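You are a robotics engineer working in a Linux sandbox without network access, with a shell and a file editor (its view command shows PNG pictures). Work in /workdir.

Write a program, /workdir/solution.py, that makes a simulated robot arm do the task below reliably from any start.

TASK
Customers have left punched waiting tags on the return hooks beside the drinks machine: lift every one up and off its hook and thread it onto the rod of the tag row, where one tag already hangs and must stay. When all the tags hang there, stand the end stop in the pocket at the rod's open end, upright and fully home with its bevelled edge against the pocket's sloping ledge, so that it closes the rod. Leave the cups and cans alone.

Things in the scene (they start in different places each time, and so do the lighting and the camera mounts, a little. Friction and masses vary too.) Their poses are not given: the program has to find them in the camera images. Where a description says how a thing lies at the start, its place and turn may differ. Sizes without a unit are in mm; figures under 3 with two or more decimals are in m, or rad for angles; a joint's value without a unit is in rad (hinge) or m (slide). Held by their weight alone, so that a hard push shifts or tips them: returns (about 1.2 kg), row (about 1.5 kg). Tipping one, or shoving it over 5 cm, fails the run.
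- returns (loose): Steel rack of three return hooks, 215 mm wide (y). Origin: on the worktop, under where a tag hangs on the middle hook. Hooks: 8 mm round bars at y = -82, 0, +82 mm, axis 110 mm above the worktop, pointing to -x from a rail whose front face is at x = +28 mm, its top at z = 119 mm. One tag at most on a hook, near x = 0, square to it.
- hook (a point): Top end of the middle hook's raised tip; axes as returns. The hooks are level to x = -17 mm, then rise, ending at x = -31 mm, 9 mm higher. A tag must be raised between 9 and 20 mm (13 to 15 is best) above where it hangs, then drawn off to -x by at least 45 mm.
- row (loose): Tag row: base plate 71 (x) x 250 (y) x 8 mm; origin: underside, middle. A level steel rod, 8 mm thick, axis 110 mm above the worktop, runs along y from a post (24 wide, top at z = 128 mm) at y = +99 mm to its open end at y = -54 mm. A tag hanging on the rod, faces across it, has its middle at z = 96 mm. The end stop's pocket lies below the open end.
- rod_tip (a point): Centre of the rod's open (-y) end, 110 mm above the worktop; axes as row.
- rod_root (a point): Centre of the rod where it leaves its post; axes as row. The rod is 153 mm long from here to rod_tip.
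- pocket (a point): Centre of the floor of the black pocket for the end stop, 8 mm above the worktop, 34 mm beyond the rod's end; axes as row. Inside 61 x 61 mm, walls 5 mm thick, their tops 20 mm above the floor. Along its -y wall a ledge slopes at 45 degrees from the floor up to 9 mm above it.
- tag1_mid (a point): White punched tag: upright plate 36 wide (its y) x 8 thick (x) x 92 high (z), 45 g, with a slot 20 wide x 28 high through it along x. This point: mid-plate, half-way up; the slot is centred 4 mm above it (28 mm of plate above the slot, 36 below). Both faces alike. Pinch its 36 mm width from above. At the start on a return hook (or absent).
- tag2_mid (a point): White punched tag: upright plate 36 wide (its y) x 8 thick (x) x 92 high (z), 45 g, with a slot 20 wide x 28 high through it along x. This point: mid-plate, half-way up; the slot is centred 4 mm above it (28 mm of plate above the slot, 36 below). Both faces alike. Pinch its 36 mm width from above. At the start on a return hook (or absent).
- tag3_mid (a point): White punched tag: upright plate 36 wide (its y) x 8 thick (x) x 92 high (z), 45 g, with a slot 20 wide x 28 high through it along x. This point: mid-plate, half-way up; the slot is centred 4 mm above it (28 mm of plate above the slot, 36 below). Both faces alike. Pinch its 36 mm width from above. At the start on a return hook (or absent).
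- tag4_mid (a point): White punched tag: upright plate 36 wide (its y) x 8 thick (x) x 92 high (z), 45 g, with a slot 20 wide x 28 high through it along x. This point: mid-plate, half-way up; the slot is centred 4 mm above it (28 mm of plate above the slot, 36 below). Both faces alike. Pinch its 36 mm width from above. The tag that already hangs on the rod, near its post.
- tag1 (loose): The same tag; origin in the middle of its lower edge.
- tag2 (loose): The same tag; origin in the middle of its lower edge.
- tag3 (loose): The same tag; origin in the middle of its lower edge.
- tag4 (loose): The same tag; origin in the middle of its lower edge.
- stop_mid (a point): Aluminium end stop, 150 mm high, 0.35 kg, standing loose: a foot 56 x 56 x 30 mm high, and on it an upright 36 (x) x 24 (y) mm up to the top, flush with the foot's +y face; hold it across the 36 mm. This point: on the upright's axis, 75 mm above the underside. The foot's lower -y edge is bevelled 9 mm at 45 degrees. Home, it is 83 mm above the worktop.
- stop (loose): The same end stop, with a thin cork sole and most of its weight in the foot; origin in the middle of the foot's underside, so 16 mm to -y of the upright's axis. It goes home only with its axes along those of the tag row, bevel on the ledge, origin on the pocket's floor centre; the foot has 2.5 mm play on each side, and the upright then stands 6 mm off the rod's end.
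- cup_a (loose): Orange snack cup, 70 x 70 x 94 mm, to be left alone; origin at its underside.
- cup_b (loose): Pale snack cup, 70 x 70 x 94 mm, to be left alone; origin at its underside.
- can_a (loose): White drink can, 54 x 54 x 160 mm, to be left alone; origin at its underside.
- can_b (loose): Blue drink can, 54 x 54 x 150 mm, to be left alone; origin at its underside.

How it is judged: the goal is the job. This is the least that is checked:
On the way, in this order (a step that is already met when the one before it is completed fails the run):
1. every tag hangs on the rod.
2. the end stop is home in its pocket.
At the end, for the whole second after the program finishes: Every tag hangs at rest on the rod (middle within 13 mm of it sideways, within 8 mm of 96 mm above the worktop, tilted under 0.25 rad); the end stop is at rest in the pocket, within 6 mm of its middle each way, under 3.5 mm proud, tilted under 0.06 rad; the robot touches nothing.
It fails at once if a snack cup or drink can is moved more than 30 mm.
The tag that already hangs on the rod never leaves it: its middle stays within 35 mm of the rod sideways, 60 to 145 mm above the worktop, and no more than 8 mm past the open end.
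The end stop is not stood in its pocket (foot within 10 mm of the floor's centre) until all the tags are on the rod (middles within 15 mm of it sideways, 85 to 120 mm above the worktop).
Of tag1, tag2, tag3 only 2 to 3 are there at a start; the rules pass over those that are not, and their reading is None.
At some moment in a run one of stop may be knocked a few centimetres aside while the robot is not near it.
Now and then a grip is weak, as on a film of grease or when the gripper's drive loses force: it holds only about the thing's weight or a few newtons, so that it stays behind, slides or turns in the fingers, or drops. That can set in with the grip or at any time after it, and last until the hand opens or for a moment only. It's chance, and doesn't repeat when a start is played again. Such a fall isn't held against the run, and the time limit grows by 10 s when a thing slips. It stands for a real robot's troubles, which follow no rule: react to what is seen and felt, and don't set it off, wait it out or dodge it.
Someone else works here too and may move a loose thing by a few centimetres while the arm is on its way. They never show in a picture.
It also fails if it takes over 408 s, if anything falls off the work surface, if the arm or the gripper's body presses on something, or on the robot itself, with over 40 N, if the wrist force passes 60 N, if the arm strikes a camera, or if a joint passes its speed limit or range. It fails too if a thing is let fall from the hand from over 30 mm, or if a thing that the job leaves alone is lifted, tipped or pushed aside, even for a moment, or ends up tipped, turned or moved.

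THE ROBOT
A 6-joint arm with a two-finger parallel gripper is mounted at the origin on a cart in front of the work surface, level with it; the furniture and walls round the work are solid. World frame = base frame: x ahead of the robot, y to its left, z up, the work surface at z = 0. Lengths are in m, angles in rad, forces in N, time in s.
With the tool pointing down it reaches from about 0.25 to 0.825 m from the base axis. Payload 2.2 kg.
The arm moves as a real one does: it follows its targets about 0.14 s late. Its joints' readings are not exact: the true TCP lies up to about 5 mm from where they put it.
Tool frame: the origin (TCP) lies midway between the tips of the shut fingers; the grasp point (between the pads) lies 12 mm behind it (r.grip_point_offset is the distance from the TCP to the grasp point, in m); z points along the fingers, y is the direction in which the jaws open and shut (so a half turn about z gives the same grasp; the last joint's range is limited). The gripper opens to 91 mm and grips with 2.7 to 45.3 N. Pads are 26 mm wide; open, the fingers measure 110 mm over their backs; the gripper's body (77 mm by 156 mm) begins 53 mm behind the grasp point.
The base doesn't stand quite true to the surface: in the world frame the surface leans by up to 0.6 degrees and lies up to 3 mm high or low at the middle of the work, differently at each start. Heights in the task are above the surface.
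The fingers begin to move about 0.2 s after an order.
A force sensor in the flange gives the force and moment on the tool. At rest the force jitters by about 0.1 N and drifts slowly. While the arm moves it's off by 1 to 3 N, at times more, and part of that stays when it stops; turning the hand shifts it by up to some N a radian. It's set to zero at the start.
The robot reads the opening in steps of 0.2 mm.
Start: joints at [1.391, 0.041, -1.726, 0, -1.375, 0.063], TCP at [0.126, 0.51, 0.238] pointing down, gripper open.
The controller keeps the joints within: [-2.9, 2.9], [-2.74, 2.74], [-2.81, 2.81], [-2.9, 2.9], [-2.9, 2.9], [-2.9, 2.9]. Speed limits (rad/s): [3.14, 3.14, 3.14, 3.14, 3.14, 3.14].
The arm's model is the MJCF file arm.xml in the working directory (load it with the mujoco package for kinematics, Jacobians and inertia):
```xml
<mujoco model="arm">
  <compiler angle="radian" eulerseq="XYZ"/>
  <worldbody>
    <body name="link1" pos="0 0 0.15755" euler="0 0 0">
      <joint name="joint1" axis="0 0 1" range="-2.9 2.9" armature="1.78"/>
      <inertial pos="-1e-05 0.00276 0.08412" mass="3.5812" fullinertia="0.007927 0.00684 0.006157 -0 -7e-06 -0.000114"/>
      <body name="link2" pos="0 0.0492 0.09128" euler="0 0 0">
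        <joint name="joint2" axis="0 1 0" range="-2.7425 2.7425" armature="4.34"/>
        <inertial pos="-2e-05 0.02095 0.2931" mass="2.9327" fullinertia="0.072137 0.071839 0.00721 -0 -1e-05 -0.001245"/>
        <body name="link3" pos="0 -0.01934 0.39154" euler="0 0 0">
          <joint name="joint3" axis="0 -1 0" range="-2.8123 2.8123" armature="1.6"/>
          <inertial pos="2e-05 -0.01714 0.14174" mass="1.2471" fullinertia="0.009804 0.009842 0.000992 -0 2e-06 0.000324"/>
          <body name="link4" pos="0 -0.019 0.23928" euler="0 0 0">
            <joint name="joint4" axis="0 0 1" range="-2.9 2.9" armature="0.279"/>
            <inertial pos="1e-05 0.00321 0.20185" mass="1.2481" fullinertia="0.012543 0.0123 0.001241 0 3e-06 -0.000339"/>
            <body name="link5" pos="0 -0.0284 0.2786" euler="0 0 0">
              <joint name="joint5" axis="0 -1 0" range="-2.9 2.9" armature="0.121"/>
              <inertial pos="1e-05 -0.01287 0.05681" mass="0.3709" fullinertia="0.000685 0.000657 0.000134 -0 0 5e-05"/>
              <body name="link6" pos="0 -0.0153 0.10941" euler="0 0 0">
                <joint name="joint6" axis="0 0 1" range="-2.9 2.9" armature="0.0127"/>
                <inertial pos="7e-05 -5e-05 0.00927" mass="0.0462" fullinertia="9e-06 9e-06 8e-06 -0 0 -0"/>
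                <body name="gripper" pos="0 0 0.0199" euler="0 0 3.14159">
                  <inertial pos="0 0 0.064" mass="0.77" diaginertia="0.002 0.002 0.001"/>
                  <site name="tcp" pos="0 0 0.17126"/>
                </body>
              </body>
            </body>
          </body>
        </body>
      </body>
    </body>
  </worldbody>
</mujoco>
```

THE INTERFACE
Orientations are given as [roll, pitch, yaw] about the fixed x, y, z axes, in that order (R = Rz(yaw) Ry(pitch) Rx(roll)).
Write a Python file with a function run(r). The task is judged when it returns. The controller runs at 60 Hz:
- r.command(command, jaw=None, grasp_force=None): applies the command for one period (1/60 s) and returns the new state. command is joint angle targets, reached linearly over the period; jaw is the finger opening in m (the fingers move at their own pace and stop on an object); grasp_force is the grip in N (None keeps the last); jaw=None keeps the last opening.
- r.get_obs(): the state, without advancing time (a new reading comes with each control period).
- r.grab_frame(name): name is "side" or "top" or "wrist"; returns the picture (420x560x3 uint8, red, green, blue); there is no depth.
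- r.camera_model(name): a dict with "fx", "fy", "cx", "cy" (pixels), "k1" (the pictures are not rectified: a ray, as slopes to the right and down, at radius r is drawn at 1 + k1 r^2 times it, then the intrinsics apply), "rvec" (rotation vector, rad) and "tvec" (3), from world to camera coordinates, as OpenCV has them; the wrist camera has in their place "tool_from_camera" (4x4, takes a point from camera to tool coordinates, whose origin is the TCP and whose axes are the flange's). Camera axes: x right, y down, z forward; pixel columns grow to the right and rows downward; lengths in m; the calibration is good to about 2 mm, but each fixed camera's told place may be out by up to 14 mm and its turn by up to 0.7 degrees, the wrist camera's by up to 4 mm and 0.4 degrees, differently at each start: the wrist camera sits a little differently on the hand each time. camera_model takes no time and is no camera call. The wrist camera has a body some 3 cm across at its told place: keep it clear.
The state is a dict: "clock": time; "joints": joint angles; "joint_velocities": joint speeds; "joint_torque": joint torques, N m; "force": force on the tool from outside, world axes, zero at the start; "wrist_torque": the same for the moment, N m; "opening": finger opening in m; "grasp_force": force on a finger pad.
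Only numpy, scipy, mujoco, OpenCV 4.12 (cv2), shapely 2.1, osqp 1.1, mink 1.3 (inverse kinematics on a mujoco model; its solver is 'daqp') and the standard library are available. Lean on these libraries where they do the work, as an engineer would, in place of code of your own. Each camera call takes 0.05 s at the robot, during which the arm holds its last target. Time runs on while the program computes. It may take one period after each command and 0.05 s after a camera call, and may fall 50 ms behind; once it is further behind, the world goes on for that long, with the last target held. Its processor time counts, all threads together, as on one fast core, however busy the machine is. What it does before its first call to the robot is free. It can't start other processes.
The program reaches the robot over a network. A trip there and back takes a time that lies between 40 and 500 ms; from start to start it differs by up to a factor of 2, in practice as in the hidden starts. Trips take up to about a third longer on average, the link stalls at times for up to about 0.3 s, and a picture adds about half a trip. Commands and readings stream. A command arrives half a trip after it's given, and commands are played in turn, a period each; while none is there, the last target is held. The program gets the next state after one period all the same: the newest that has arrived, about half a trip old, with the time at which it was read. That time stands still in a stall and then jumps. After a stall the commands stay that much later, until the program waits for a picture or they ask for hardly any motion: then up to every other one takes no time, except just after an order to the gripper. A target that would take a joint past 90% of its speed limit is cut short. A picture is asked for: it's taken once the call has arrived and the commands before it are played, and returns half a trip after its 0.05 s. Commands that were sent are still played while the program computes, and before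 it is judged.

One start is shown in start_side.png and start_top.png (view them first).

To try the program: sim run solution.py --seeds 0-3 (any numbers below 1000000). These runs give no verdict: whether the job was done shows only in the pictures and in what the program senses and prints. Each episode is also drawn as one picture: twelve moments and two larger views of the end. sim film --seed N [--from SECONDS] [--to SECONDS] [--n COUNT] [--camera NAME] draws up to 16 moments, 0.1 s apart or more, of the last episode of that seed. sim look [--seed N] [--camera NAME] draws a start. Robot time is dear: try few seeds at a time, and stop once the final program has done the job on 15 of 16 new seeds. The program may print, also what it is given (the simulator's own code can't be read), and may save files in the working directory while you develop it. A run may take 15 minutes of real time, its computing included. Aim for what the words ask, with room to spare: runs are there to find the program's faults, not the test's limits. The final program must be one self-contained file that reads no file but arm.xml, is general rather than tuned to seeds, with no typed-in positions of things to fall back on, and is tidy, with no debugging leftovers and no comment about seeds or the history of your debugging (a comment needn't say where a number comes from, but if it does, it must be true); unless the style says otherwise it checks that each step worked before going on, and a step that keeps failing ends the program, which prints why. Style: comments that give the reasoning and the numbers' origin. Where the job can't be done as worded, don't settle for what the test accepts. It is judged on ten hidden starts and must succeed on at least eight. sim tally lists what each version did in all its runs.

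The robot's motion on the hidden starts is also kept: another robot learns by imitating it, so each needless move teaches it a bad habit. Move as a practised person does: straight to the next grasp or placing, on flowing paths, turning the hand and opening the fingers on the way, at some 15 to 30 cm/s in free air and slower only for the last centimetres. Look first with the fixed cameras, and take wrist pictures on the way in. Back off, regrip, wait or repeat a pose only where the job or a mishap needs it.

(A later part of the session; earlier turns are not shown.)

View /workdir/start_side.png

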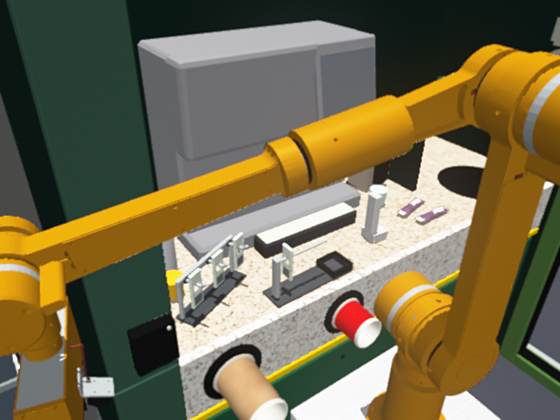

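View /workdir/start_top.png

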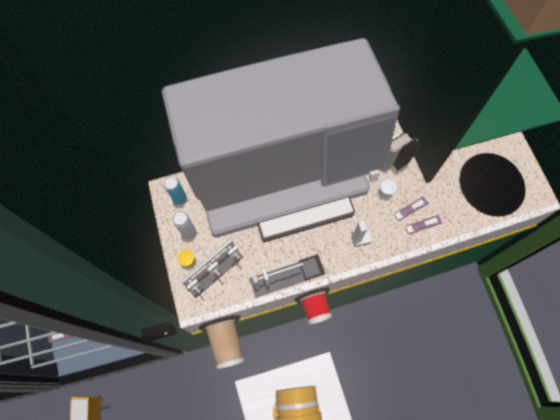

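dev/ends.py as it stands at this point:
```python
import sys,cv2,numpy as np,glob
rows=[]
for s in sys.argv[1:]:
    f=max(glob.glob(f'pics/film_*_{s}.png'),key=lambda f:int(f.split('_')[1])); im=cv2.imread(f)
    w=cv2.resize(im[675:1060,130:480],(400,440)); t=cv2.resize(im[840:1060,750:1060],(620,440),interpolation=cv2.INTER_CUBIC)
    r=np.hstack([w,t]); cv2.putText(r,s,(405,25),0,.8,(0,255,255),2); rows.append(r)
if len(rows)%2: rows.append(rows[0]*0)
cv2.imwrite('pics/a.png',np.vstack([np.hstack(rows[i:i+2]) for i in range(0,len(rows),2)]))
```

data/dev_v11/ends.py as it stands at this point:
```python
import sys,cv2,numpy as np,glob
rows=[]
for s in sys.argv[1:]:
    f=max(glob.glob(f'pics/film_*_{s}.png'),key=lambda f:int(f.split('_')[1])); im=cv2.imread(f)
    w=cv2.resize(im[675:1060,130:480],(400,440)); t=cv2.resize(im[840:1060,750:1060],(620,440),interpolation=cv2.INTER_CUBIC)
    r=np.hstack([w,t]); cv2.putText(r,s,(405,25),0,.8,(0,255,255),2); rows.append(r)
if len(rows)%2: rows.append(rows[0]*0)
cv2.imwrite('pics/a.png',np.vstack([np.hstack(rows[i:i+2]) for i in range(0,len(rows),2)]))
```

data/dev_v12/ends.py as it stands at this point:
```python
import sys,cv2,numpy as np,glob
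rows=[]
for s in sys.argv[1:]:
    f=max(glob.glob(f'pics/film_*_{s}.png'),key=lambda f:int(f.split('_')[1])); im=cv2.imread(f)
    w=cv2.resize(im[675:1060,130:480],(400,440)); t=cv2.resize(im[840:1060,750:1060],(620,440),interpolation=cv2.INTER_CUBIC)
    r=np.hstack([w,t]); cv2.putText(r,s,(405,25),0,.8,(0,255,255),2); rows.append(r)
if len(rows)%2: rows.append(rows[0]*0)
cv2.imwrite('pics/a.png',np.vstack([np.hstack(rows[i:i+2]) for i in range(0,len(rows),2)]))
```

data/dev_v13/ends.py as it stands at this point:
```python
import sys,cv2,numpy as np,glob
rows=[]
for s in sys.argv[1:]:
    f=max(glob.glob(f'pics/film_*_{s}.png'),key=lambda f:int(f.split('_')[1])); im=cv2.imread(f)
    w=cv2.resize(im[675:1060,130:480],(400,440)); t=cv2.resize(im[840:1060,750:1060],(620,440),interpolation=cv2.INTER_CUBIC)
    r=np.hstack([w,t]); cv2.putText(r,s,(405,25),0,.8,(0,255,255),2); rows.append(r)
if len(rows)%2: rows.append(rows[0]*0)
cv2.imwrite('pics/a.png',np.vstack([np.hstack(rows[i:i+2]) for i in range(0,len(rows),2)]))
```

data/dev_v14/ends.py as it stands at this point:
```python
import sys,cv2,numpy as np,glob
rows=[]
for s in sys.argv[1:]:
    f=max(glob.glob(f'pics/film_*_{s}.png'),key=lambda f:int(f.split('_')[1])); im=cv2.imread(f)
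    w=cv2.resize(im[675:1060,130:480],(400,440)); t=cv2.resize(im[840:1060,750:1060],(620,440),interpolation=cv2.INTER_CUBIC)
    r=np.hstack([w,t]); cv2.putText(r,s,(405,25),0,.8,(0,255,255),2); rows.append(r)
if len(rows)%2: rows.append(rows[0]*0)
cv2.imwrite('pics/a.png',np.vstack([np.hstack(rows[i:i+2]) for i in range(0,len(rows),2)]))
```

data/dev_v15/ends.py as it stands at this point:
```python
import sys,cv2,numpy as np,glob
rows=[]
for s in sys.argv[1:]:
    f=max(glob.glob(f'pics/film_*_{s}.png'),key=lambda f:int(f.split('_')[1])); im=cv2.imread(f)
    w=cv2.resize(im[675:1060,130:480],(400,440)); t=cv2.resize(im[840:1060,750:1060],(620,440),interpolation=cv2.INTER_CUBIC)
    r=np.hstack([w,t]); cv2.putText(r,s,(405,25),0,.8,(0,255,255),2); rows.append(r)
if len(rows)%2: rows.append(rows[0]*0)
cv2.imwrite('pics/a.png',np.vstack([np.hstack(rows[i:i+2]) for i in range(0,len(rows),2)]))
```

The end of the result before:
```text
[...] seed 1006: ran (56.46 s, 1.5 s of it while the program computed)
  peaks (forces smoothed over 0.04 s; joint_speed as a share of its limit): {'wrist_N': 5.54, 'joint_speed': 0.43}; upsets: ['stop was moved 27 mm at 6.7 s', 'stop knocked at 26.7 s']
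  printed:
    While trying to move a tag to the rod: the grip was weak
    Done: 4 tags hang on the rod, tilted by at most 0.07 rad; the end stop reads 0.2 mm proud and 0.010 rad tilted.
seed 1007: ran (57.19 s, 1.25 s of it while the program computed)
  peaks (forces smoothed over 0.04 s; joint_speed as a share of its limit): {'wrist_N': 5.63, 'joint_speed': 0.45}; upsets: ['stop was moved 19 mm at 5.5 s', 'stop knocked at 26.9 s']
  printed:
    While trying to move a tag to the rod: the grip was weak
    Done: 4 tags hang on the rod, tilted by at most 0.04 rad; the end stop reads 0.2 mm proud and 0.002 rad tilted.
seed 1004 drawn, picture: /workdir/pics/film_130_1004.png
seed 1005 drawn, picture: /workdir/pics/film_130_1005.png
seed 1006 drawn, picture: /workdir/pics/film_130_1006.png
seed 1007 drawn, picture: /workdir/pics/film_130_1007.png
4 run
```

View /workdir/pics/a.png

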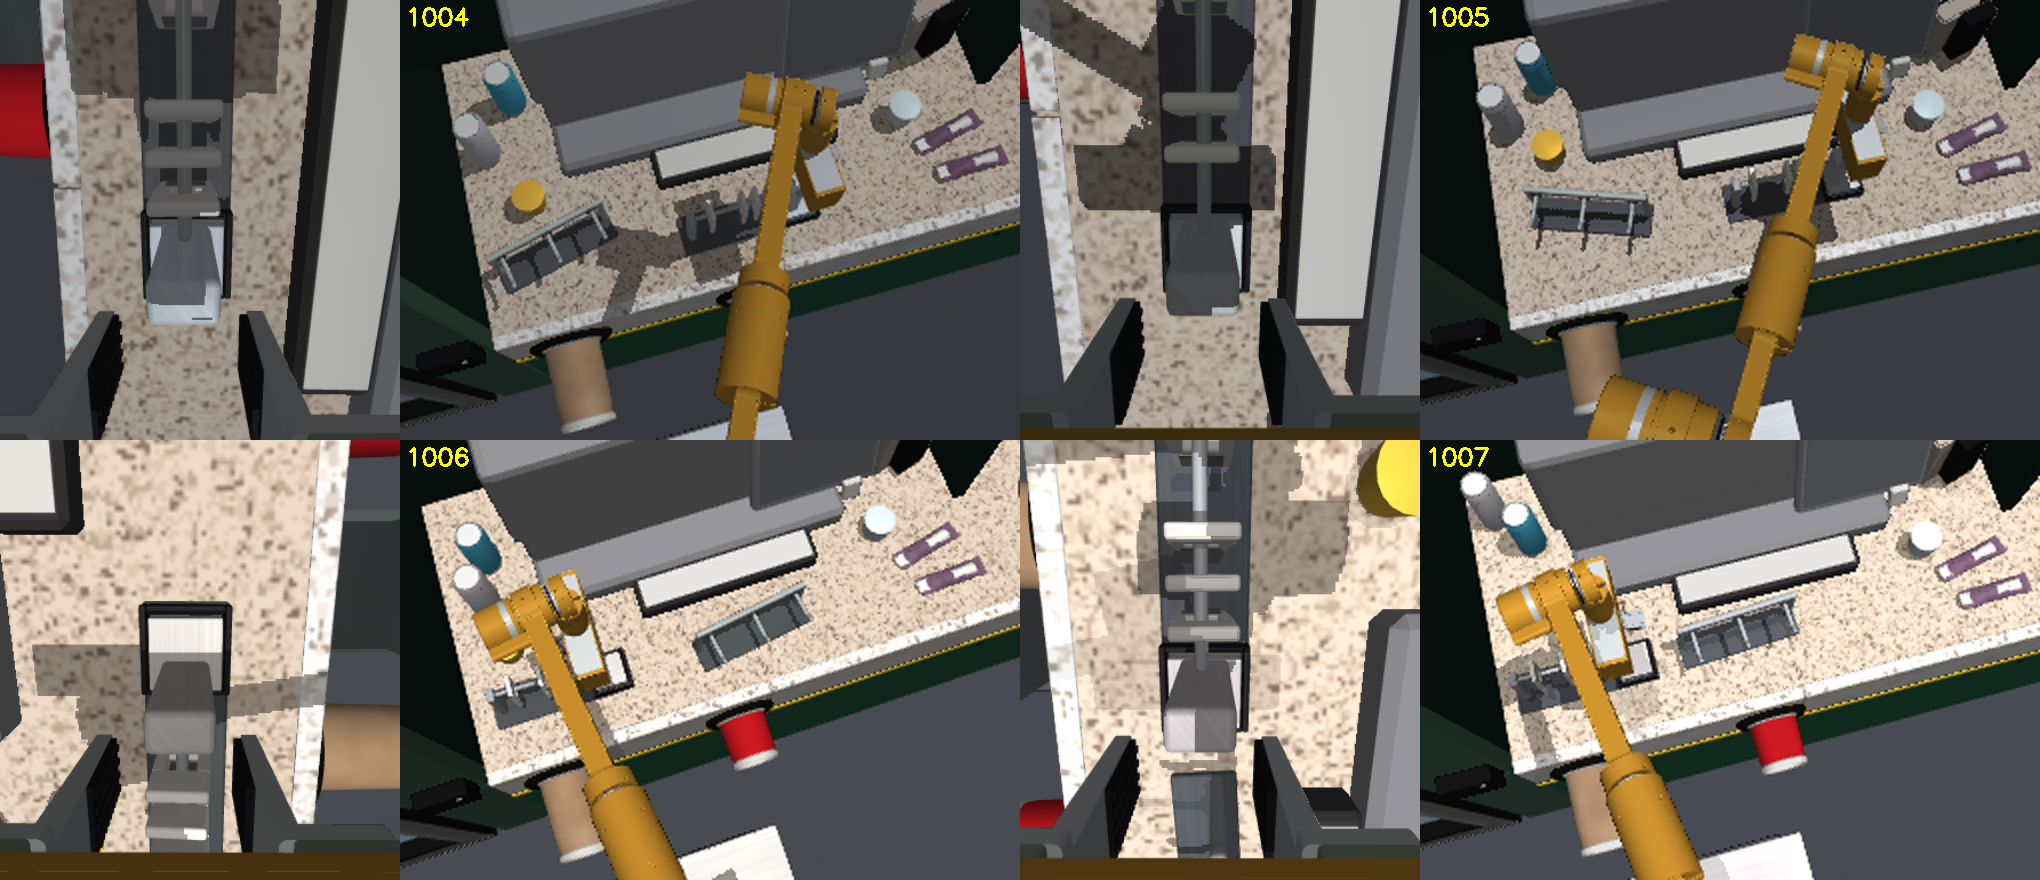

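```bash
cd /workdir && sim run solution.py --seeds 1008-1011 2>&1 | tee -a data/final8.txt; python dev/ends.py 1008 1009 1010 1011
```

View /workdir/pics/a.png

```text
seed 1008: ran (40.09 s, 1.12 s of it while the program computed)
  peaks (forces smoothed over 0.04 s; joint_speed as a share of its limit): {'wrist_N': 4.72, 'joint_speed': 0.35}; upsets: ['stop was moved 19 mm at 5.4 s', 'stop knocked at 24.8 s']
  printed:
    Done: 3 tags hang on the rod, tilted by at most 0.10 rad; the end stop reads 0.7 mm proud and 0.000 rad tilted.
seed 1009: ran (47.72 s, 1.29 s of it while the program computed)
  peaks (forces smoothed over 0.04 s; joint_speed as a share of its limit): {'wrist_N': 4.95, 'joint_speed': 0.62}; upsets: ['stop was moved 32 mm at 9.7 s']
  printed:
    Done: 4 tags hang on the rod, tilted by at most 0.02 rad; the end stop reads -0.5 mm proud and 0.002 rad tilted.
seed 1010: ran (39.58 s, 1.5 s of it while the program computed)
  peaks (forces smoothed over 0.04 s; joint_speed as a share of its limit): {'wrist_N': 4.74, 'joint_speed': 0.5}
  printed:
    Done: 3 tags hang on the rod, tilted by at most 0.01 rad; the end stop reads 1.3 mm proud and 0.003 rad tilted.
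seed 1011: ran (54.72 s, 1.32 s of it while the program computed)
  peaks (forces smoothed over 0.04 s; joint_speed as a share of its limit): {'wrist_N': 4.61, 'joint_speed': 0.68}; upsets: ['stop was moved 32 mm at 6.9 s']
  printed:
    Done: 4 tags hang on the rod, tilted by at most 0.01 rad; the end stop reads -1.3 mm proud and 0.016 rad tilted.
seed 1008 drawn, picture: /workdir/pics/film_134_1008.png
seed 1009 drawn, picture: /workdir/pics/film_134_1009.png
seed 1010 drawn, picture: /workdir/pics/film_134_1010.png
seed 1011 drawn, picture: /workdir/pics/film_134_1011.png
4 run
```

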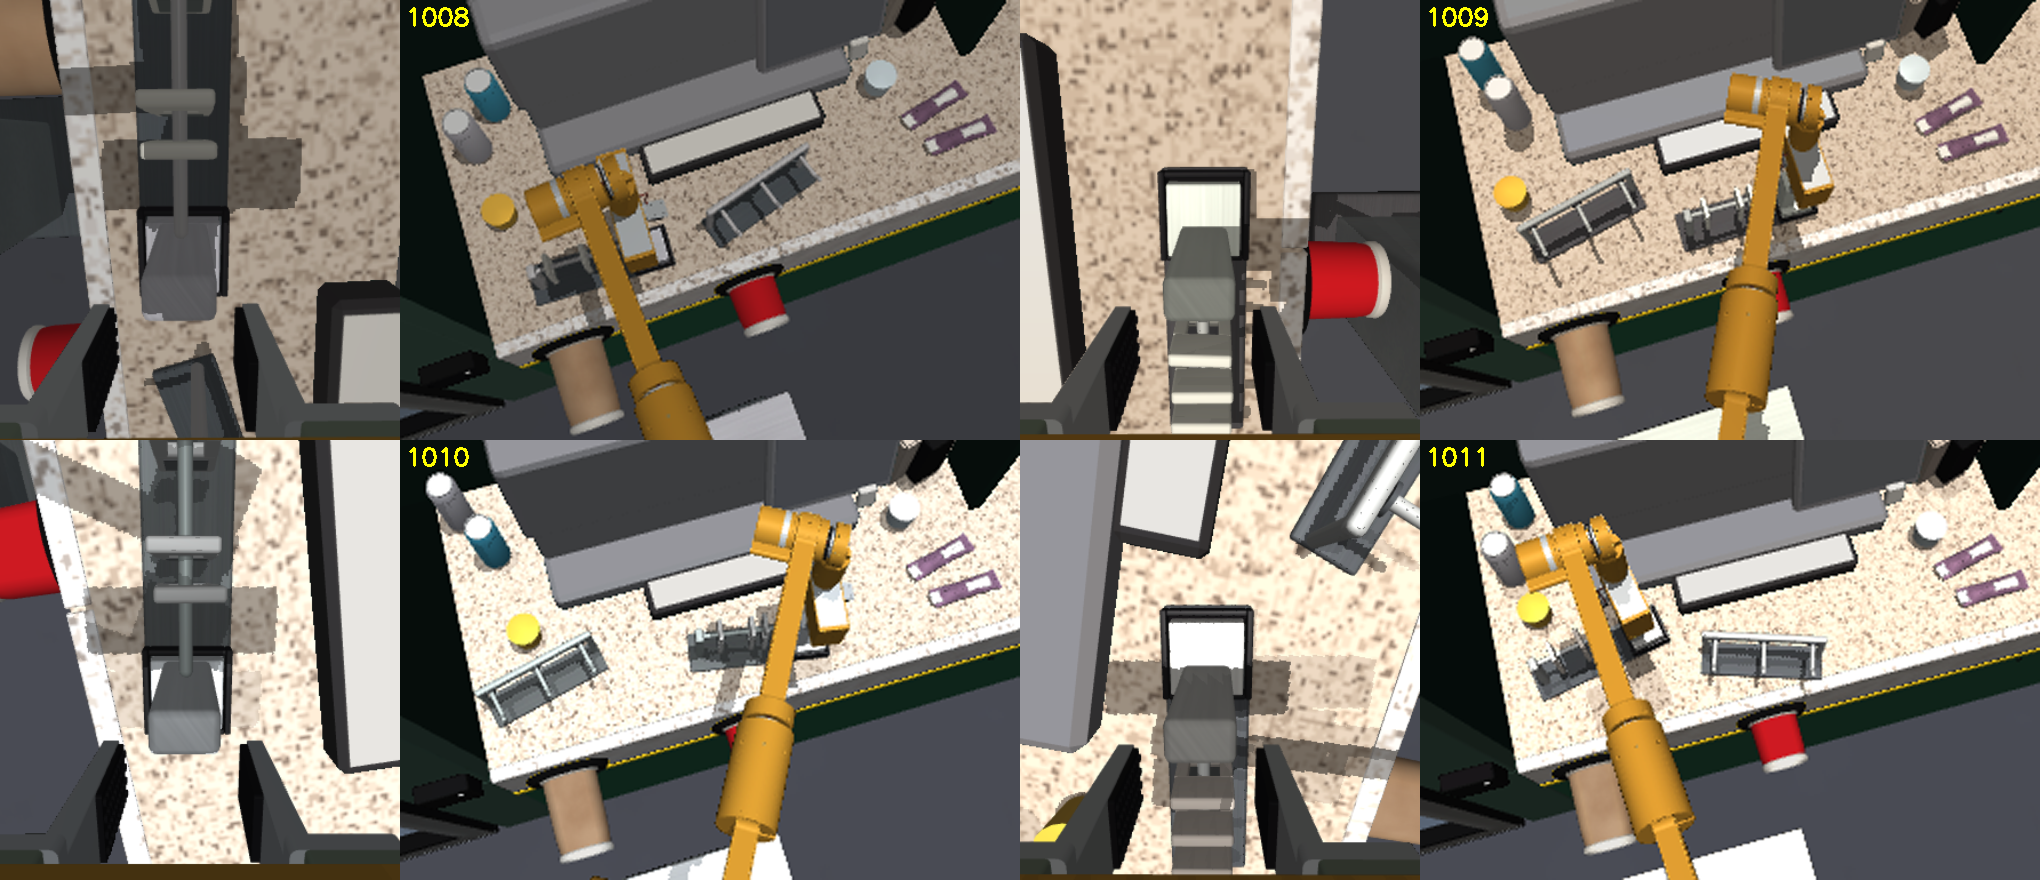

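```bash
cd /workdir && md5sum -c data/final.md5 && sim run solution.py --seeds 1012-1015 2>&1 | tee -a data/final8.txt; python dev/ends.py 1012 1013 1014 1015
```

```text
solution.py: OK
seed 1012: ran (37.07 s, 1.11 s of it while the program computed)
  peaks (forces smoothed over 0.04 s; joint_speed as a share of its limit): {'wrist_N': 4.97, 'joint_speed': 0.64}
  printed:
    Done: 3 tags hang on the rod, tilted by at most 0.05 rad; the end stop reads -0.0 mm proud and 0.011 rad tilted.
seed 1013: ran (48.17 s, 1.8 s of it while the program computed)
  peaks (forces smoothed over 0.04 s; joint_speed as a share of its limit): {'wrist_N': 5.25, 'joint_speed': 0.59}; upsets: ['stop was moved 30 mm at 15.0 s', 'stop knocked at 26.5 s']
  printed:
    While trying to move a tag to the rod: the grip was weak
    Done: 3 tags hang on the rod, tilted by at most 0.05 rad; the end stop reads -0.5 mm proud and 0.014 rad tilted.
seed 1014: ran (47.24 s, 1.27 s of it while the program computed)
  peaks (forces smoothed over 0.04 s; joint_speed as a share of its limit): {'wrist_N': 5.24, 'joint_speed': 0.64}; upsets: ['stop knocked at 10.8 s']
  printed:
    Done: 4 tags hang on the rod, tilted by at most 0.03 rad; the end stop reads 0.8 mm proud and 0.021 rad tilted.
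seed 1015: ran (51.05 s, 1.59 s of it while the program computed)
  peaks (forces smoothed over 0.04 s; joint_speed as a share of its limit): {'wrist_N': 4.82, 'joint_speed': 0.7}; upsets: ['stop was moved 29 mm at 5.4 s']
  printed:
    Done: 4 tags hang on the rod, tilted by at most 0.02 rad; the end stop reads 0.9 mm proud and 0.011 rad tilted.
seed 1012 drawn, picture: /workdir/pics/film_138_1012.png
seed 1013 drawn, picture: /workdir/pics/film_138_1013.png
seed 1014 drawn, picture: /workdir/pics/film_138_1014.png
seed 1015 drawn, picture: /workdir/pics/film_138_1015.png
4 run
```

View /workdir/pics/a.png

```bash
cd /workdir && sim tally | tail -40; md5sum solution.py; cat data/final8.txt | grep -v drawn; grep -nE "seed|DEV|debug|open\(|import " solution.py
```

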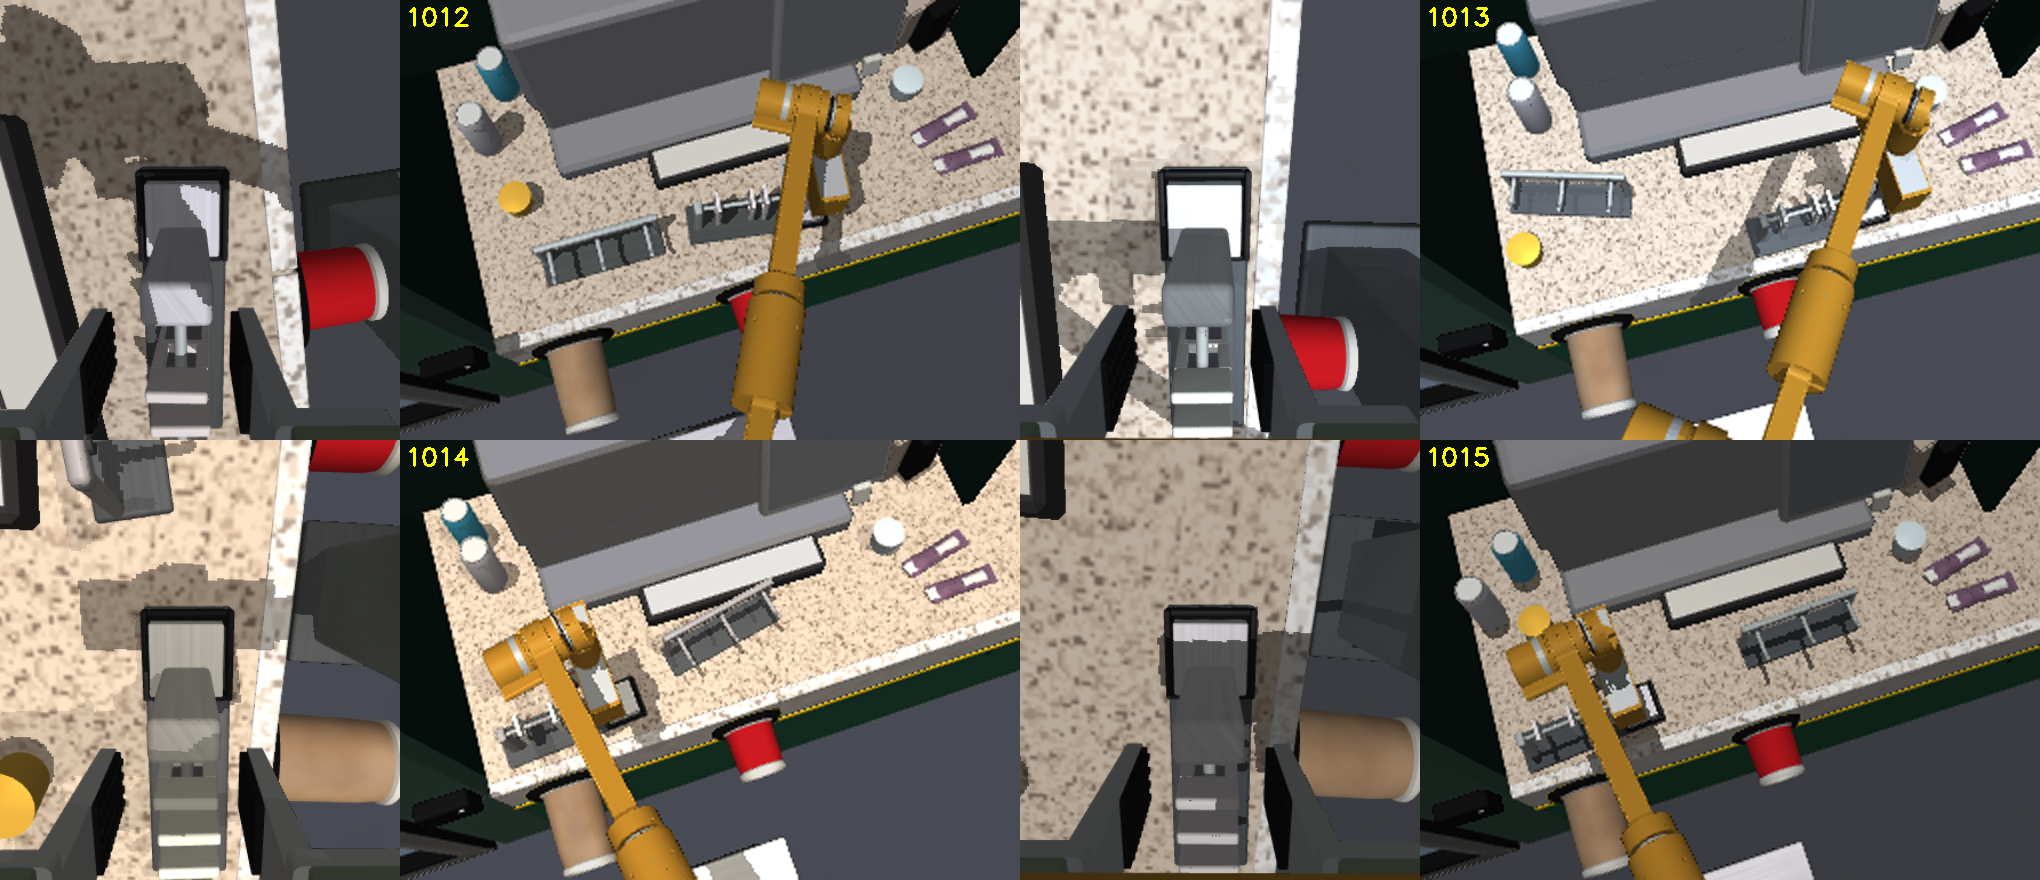

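```text
versions 1-31: 83 runs
version 32, dev/rec.py: 3 runs, on seeds 111,203,508; peak wrist force 6 N, highest fall 0 mm, largest shift of a thing to be left alone 0 mm
version 33, solution.py: 16 runs, on seeds 600-615; peak wrist force 19 N, highest fall 1 mm, largest shift of a thing to be left alone 0 mm
version 34, dev/inj_607.py: 1 runs, on seeds 607; peak wrist force 1 N, highest fall 0 mm, largest shift of a thing to be left alone 0 mm
version 35, solution.py: 5 runs, on seeds 609,700-703; peak wrist force 9 N, highest fall 0 mm, largest shift of a thing to be left alone 0 mm
version 36, dev/rec.py: 1 runs, on seeds 702; peak wrist force 6 N, highest fall 0 mm, largest shift of a thing to be left alone 0 mm
version 37, solution.py: 4 runs, on seeds 800-803; peak wrist force 5 N, highest fall 0 mm, largest shift of a thing to be left alone 0 mm
version 38, dev/rec.py: 1 runs, on seeds 801; peak wrist force 2 N, highest fall 1 mm, largest shift of a thing to be left alone 0 mm
version 39, dev/rec.py: 1 runs, on seeds 801; peak wrist force 2 N, highest fall 0 mm, largest shift of a thing to be left alone 0 mm
version 40, dev/rec.py: 1 runs, on seeds 801; peak wrist force 8 N, highest fall 0 mm, largest shift of a thing to be left alone 0 mm
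version 41, solution.py: 4 runs, on seeds 900-903; peak wrist force 25 N, highest fall 1 mm, largest shift of a thing to be left alone 0 mm
version 42, dev/rec.py: 2 runs, on seeds 508,901; peak wrist force 38 N, highest fall 1 mm, largest shift of a thing to be left alone 0 mm
version 43, solution.py as it stands: 16 runs, on seeds 1000-1015; peak wrist force 7 N, highest fall 1 mm, largest shift of a thing to be left alone 14 mm
c066aa18785c42a07ef095a684867f21  solution.py
seed 1000: ran (51.95 s, 1.36 s of it while the program computed)
  peaks (forces smoothed over 0.04 s; joint_speed as a share of its limit): {'wrist_N': 4.69, 'joint_speed': 0.58}; upsets: ['stop was moved 30 mm at 5.1 s']
  printed:
    Done: 4 tags hang on the rod, tilted by at most 0.05 rad; the end stop reads 0.0 mm proud and 0.026 rad tilted.
seed 1001: ran (40.9 s, 1.07 s of it while the program computed)
  peaks (forces smoothed over 0.04 s; joint_speed as a share of its limit): {'wrist_N': 6.7, 'joint_speed': 0.57}; upsets: ['stop was moved 31 mm at 27.8 s']
  printed:
    Done: 3 tags hang on the rod, tilted by at most 0.04 rad; the end stop reads -0.3 mm proud and 0.005 rad tilted.
seed 1002: ran (47.91 s, 1.52 s of it while the program computed)
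  peaks (forces smoothed over 0.04 s; joint_speed as a share of its limit): {'wrist_N': 6.07, 'joint_speed': 0.68}
  printed:
    Done: 4 tags hang on the rod, tilted by at most 0.05 rad; the end stop reads 0.5 mm proud and 0.006 rad tilted.
seed 1003: ran (38.68 s, 1.51 s of it while the program computed)
  peaks (forces smoothed over 0.04 s; joint_speed as a share of its limit): {'wrist_N': 5.15, 'joint_speed': 0.73}; upsets: ['stop was moved 34 mm at 10.0 s']
  printed:
    Done: 3 tags hang on the rod, tilted by at most 0.06 rad; the end stop reads 0.3 mm proud and 0.016 rad tilted.
4 run
seed 1004: ran (51.05 s, 1.4 s of it while the program computed)
  peaks (forces smoothed over 0.04 s; joint_speed as a share of its limit): {'wrist_N': 4.05, 'joint_speed': 0.65}; upsets: ['stop was moved 32 mm at 11.2 s']
  printed:
    Done: 4 tags hang on the rod, tilted by at most 0.02 rad; the end stop reads 1.0 mm proud and 0.005 rad tilted.
seed 1005: ran (39.23 s, 1.09 s of it while the program computed)
  peaks (forces smoothed over 0.04 s; joint_speed as a share of its limit): {'wrist_N': 5.32, 'joint_speed': 0.6}
  printed:
    Done: 3 tags hang on the rod, tilted by at most 0.02 rad; the end stop reads 1.0 mm proud and 0.005 rad tilted.
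seed 1006: ran (56.46 s, 1.5 s of it while the program computed)
  peaks (forces smoothed over 0.04 s; joint_speed as a share of its limit): {'wrist_N': 5.54, 'joint_speed': 0.43}; upsets: ['stop was moved 27 mm at 6.7 s', 'stop knocked at 26.7 s']
  printed:
    While trying to move a tag to the rod: the grip was weak
    Done: 4 tags hang on the rod, tilted by at most 0.07 rad; the end stop reads 0.2 mm proud and 0.010 rad tilted.
seed 1007: ran (57.19 s, 1.25 s of it while the program computed)
  peaks (forces smoothed over 0.04 s; joint_speed as a share of its limit): {'wrist_N': 5.63, 'joint_speed': 0.45}; upsets: ['stop was moved 19 mm at 5.5 s', 'stop knocked at 26.9 s']
  printed:
    While trying to move a tag to the rod: the grip was weak
    Done: 4 tags hang on the rod, tilted by at most 0.04 rad; the end stop reads 0.2 mm proud and 0.002 rad tilted.
4 run
seed 1008: ran (40.09 s, 1.12 s of it while the program computed)
  peaks (forces smoothed over 0.04 s; joint_speed as a share of its limit): {'wrist_N': 4.72, 'joint_speed': 0.35}; upsets: ['stop was moved 19 mm at 5.4 s', 'stop knocked at 24.8 s']
  printed:
    Done: 3 tags hang on the rod, tilted by at most 0.10 rad; the end stop reads 0.7 mm proud and 0.000 rad tilted.
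seed 1009: ran (47.72 s, 1.29 s of it while the program computed)
  peaks (forces smoothed over 0.04 s; joint_speed as a share of its limit): {'wrist_N': 4.95, 'joint_speed': 0.62}; upsets: ['stop was moved 32 mm at 9.7 s']
  printed:
    Done: 4 tags hang on the rod, tilted by at most 0.02 rad; the end stop reads -0.5 mm proud and 0.002 rad tilted.
seed 1010: ran (39.58 s, 1.5 s of it while the program computed)
  peaks (forces smoothed over 0.04 s; joint_speed as a share of its limit): {'wrist_N': 4.74, 'joint_speed': 0.5}
  printed:
    Done: 3 tags hang on the rod, tilted by at most 0.01 rad; the end stop reads 1.3 mm proud and 0.003 rad tilted.
seed 1011: ran (54.72 s, 1.32 s of it while the program computed)
  peaks (forces smoothed over 0.04 s; joint_speed as a share of its limit): {'wrist_N': 4.61, 'joint_speed': 0.68}; upsets: ['stop was moved 32 mm at 6.9 s']
  printed:
    Done: 4 tags hang on the rod, tilted by at most 0.01 rad; the end stop reads -1.3 mm proud and 0.016 rad tilted.
4 run
seed 1012: ran (37.07 s, 1.11 s of it while the program computed)
  peaks (forces smoothed over 0.04 s; joint_speed as a share of its limit): {'wrist_N': 4.97, 'joint_speed': 0.64}
  printed:
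    Done: 3 tags hang on the rod, tilted by at most 0.05 rad; the end stop reads -0.0 mm proud and 0.011 rad tilted.
seed 1013: ran (48.17 s, 1.8 s of it while the program computed)
  peaks (forces smoothed over 0.04 s; joint_speed as a share of its limit): {'wrist_N': 5.25, 'joint_speed': 0.59}; upsets: ['stop was moved 30 mm at 15.0 s', 'stop knocked at 26.5 s']
  printed:
    While trying to move a tag to the rod: the grip was weak
    Done: 3 tags hang on the rod, tilted by at most 0.05 rad; the end stop reads -0.5 mm proud and 0.014 rad tilted.
seed 1014: ran (47.24 s, 1.27 s of it while the program computed)
  peaks (forces smoothed over 0.04 s; joint_speed as a share of its limit): {'wrist_N': 5.24, 'joint_speed': 0.64}; upsets: ['stop knocked at 10.8 s']
  printed:
    Done: 4 tags hang on the rod, tilted by at most 0.03 rad; the end stop reads 0.8 mm proud and 0.021 rad tilted.
seed 1015: ran (51.05 s, 1.59 s of it while the program computed)
  peaks (forces smoothed over 0.04 s; joint_speed as a share of its limit): {'wrist_N': 4.82, 'joint_speed': 0.7}; upsets: ['stop was moved 29 mm at 5.4 s']
  printed:
    Done: 4 tags hang on the rod, tilted by at most 0.02 rad; the end stop reads 0.9 mm proud and 0.011 rad tilted.
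4 run
10:from collections import deque, namedtuple
11:from itertools import product
13:import cv2
14:import mujoco
15:import numpy as np
16:from scipy.spatial import KDTree
17:from scipy.spatial.transform import Rotation
```

```bash
cd /workdir && sim --help 2>&1 | head -40; sim tally --help 2>&1 | head; sim film --help 2>&1 | head -20; ls pics | grep -E "film_.*_10[01][0-9]"; cat dev/ends.py
```

```text
usage: sim [-h] {run,look,film,tally} ...

positional arguments:
  {run,look,film,tally}

options:
  -h, --help            show this help message and exit
usage: sim tally [-h] [program]

positional arguments:
  program

options:
  -h, --help  show this help message and exit
usage: sim film [-h] [--seed SEED] [--from START] [--to STOP] [--n N]
                [--camera CAMERA]

options:
  -h, --help       show this help message and exit
  --seed SEED
  --from START
  --to STOP
  --n N
  --camera CAMERA
film_126_1000.png
film_126_1001.png
film_126_1002.png
film_126_1003.png
film_130_1004.png
film_130_1005.png
film_130_1006.png
film_130_1007.png
film_134_1008.png
film_134_1009.png
film_134_1010.png
film_134_1011.png
film_138_1012.png
film_138_1013.png
film_138_1014.png
film_138_1015.png
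import sys,cv2,numpy as np,glob
rows=[]
for s in sys.argv[1:]:
    f=max(glob.glob(f'pics/film_*_{s}.png'),key=lambda f:int(f.split('_')[1])); im=cv2.imread(f)
    w=cv2.resize(im[675:1060,130:480],(400,440)); t=cv2.resize(im[840:1060,750:1060],(620,440),interpolation=cv2.INTER_CUBIC)
    r=np.hstack([w,t]); cv2.putText(r,s,(405,25),0,.8,(0,255,255),2); rows.append(r)
if len(rows)%2: rows.append(rows[0]*0)
cv2.imwrite('pics/a.png',np.vstack([np.hstack(rows[i:i+2]) for i in range(0,len(rows),2)]))
```

```bash
cd /workdir && sim film --seed 1015 --from 0 --to 51 --n 2 --camera top; python -c "
import cv2,glob,os
f=max(glob.glob('pics/*.png'),key=os.path.getmtime); print(f,cv2.imread(f).shape)"
```

View /workdir/pics/film_138_1015.png

```text
picture: /workdir/pics/part_24_1015.png
pics/part_24_1015.png (450, 1200, 3)
```

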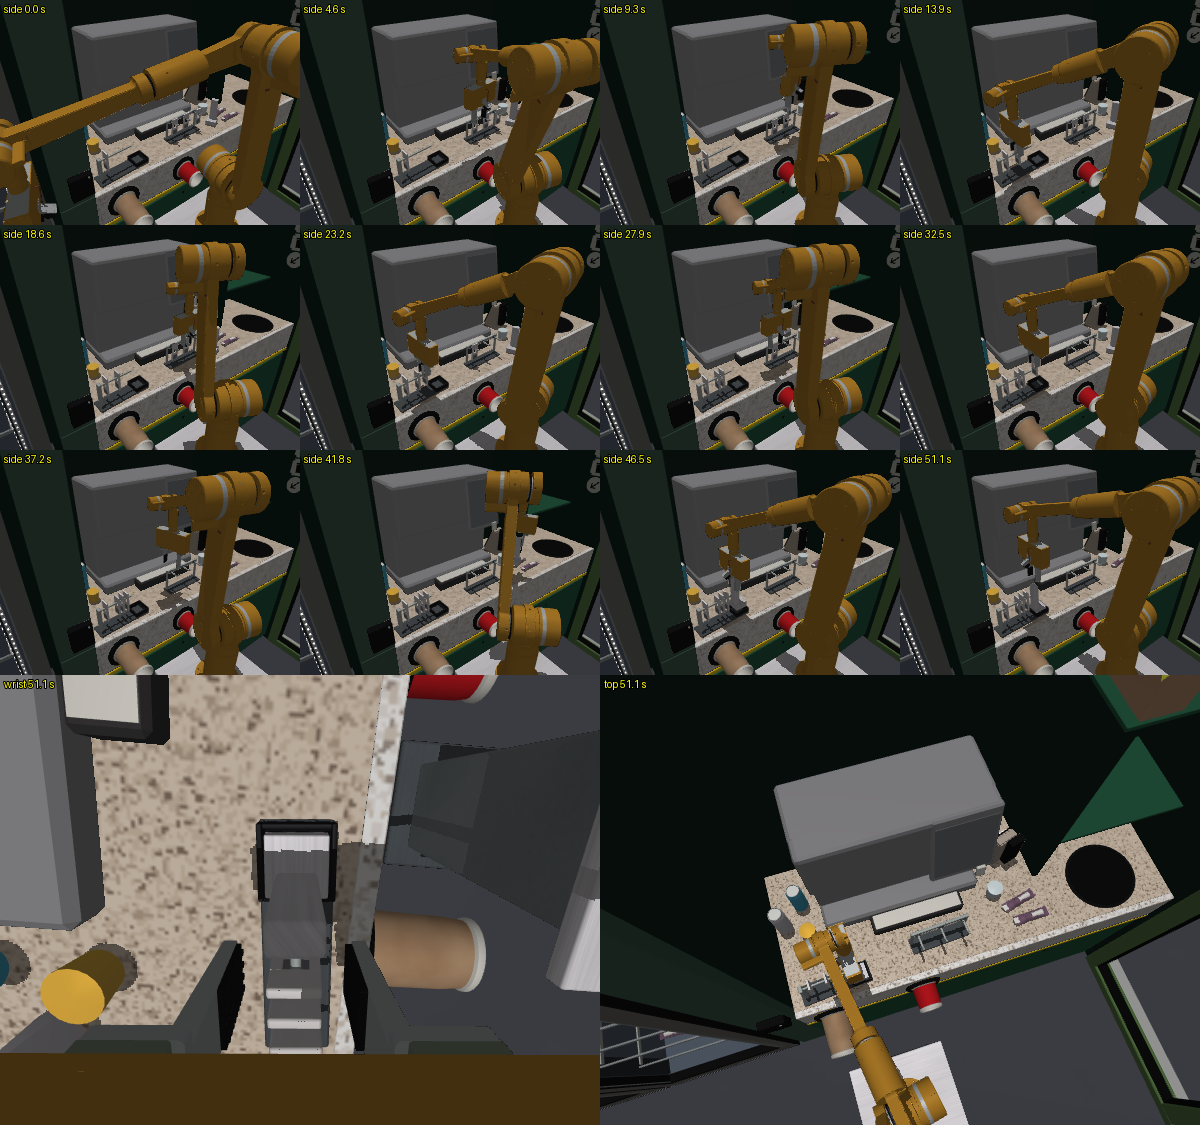

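```bash
cd /workdir && cat > dev/shift.py <<'E'
import re,subprocess,cv2,numpy as np
T={int(a):float(b) for a,b in re.findall(r'seed (\d+): ran \(([\d.]+) s',open('data/final8.txt').read())}
rows=[]
for s,t in T.items():
    o=subprocess.run(f'sim film --seed {s} --from 0 --to {t} --n 2 --camera top',shell=True,capture_output=True,text=True).stdout
    im=cv2.imread(o.split()[-1]); a,b=im[:,:600],im[:,600:]
    cv2.imwrite(f'data/se_{s}.png',im)
    mix=a.copy(); ga,gb=[cv2.cvtColor(x,cv2.COLOR_BGR2GRAY) for x in (a,b)]
    mix=np.dstack([gb,gb,ga])
    c=cv2.resize(mix[180:360,150:470],None,fx=1.55,fy=1.55,interpolation=cv2.INTER_CUBIC); cv2.putText(c,str(s),(5,25),0,.8,(0,255,255),2); rows.append(c)
cv2.imwrite('pics/a.png',np.vstack([np.hstack(rows[i:i+4]) for i in range(0,16,4)]))
E
python dev/shift.py
```

View /workdir/pics/a.png

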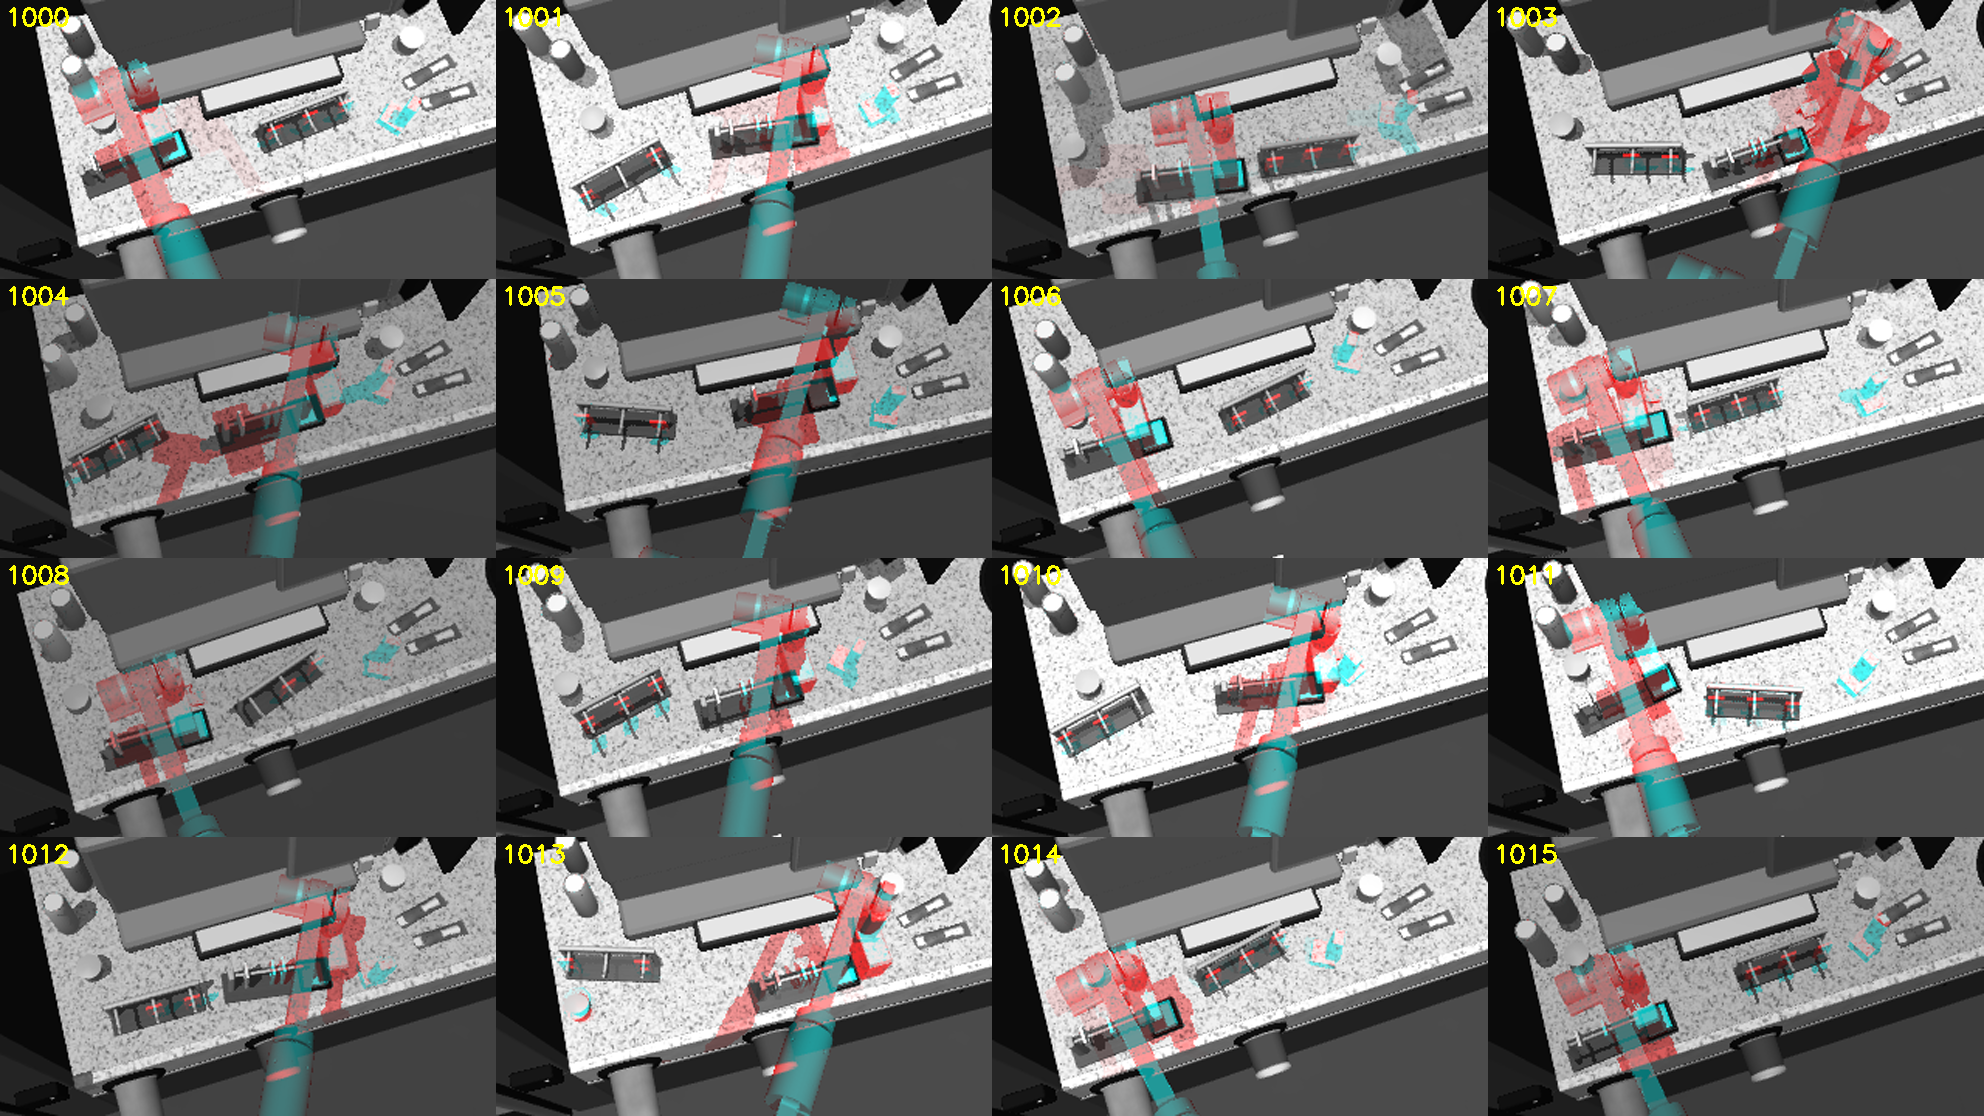

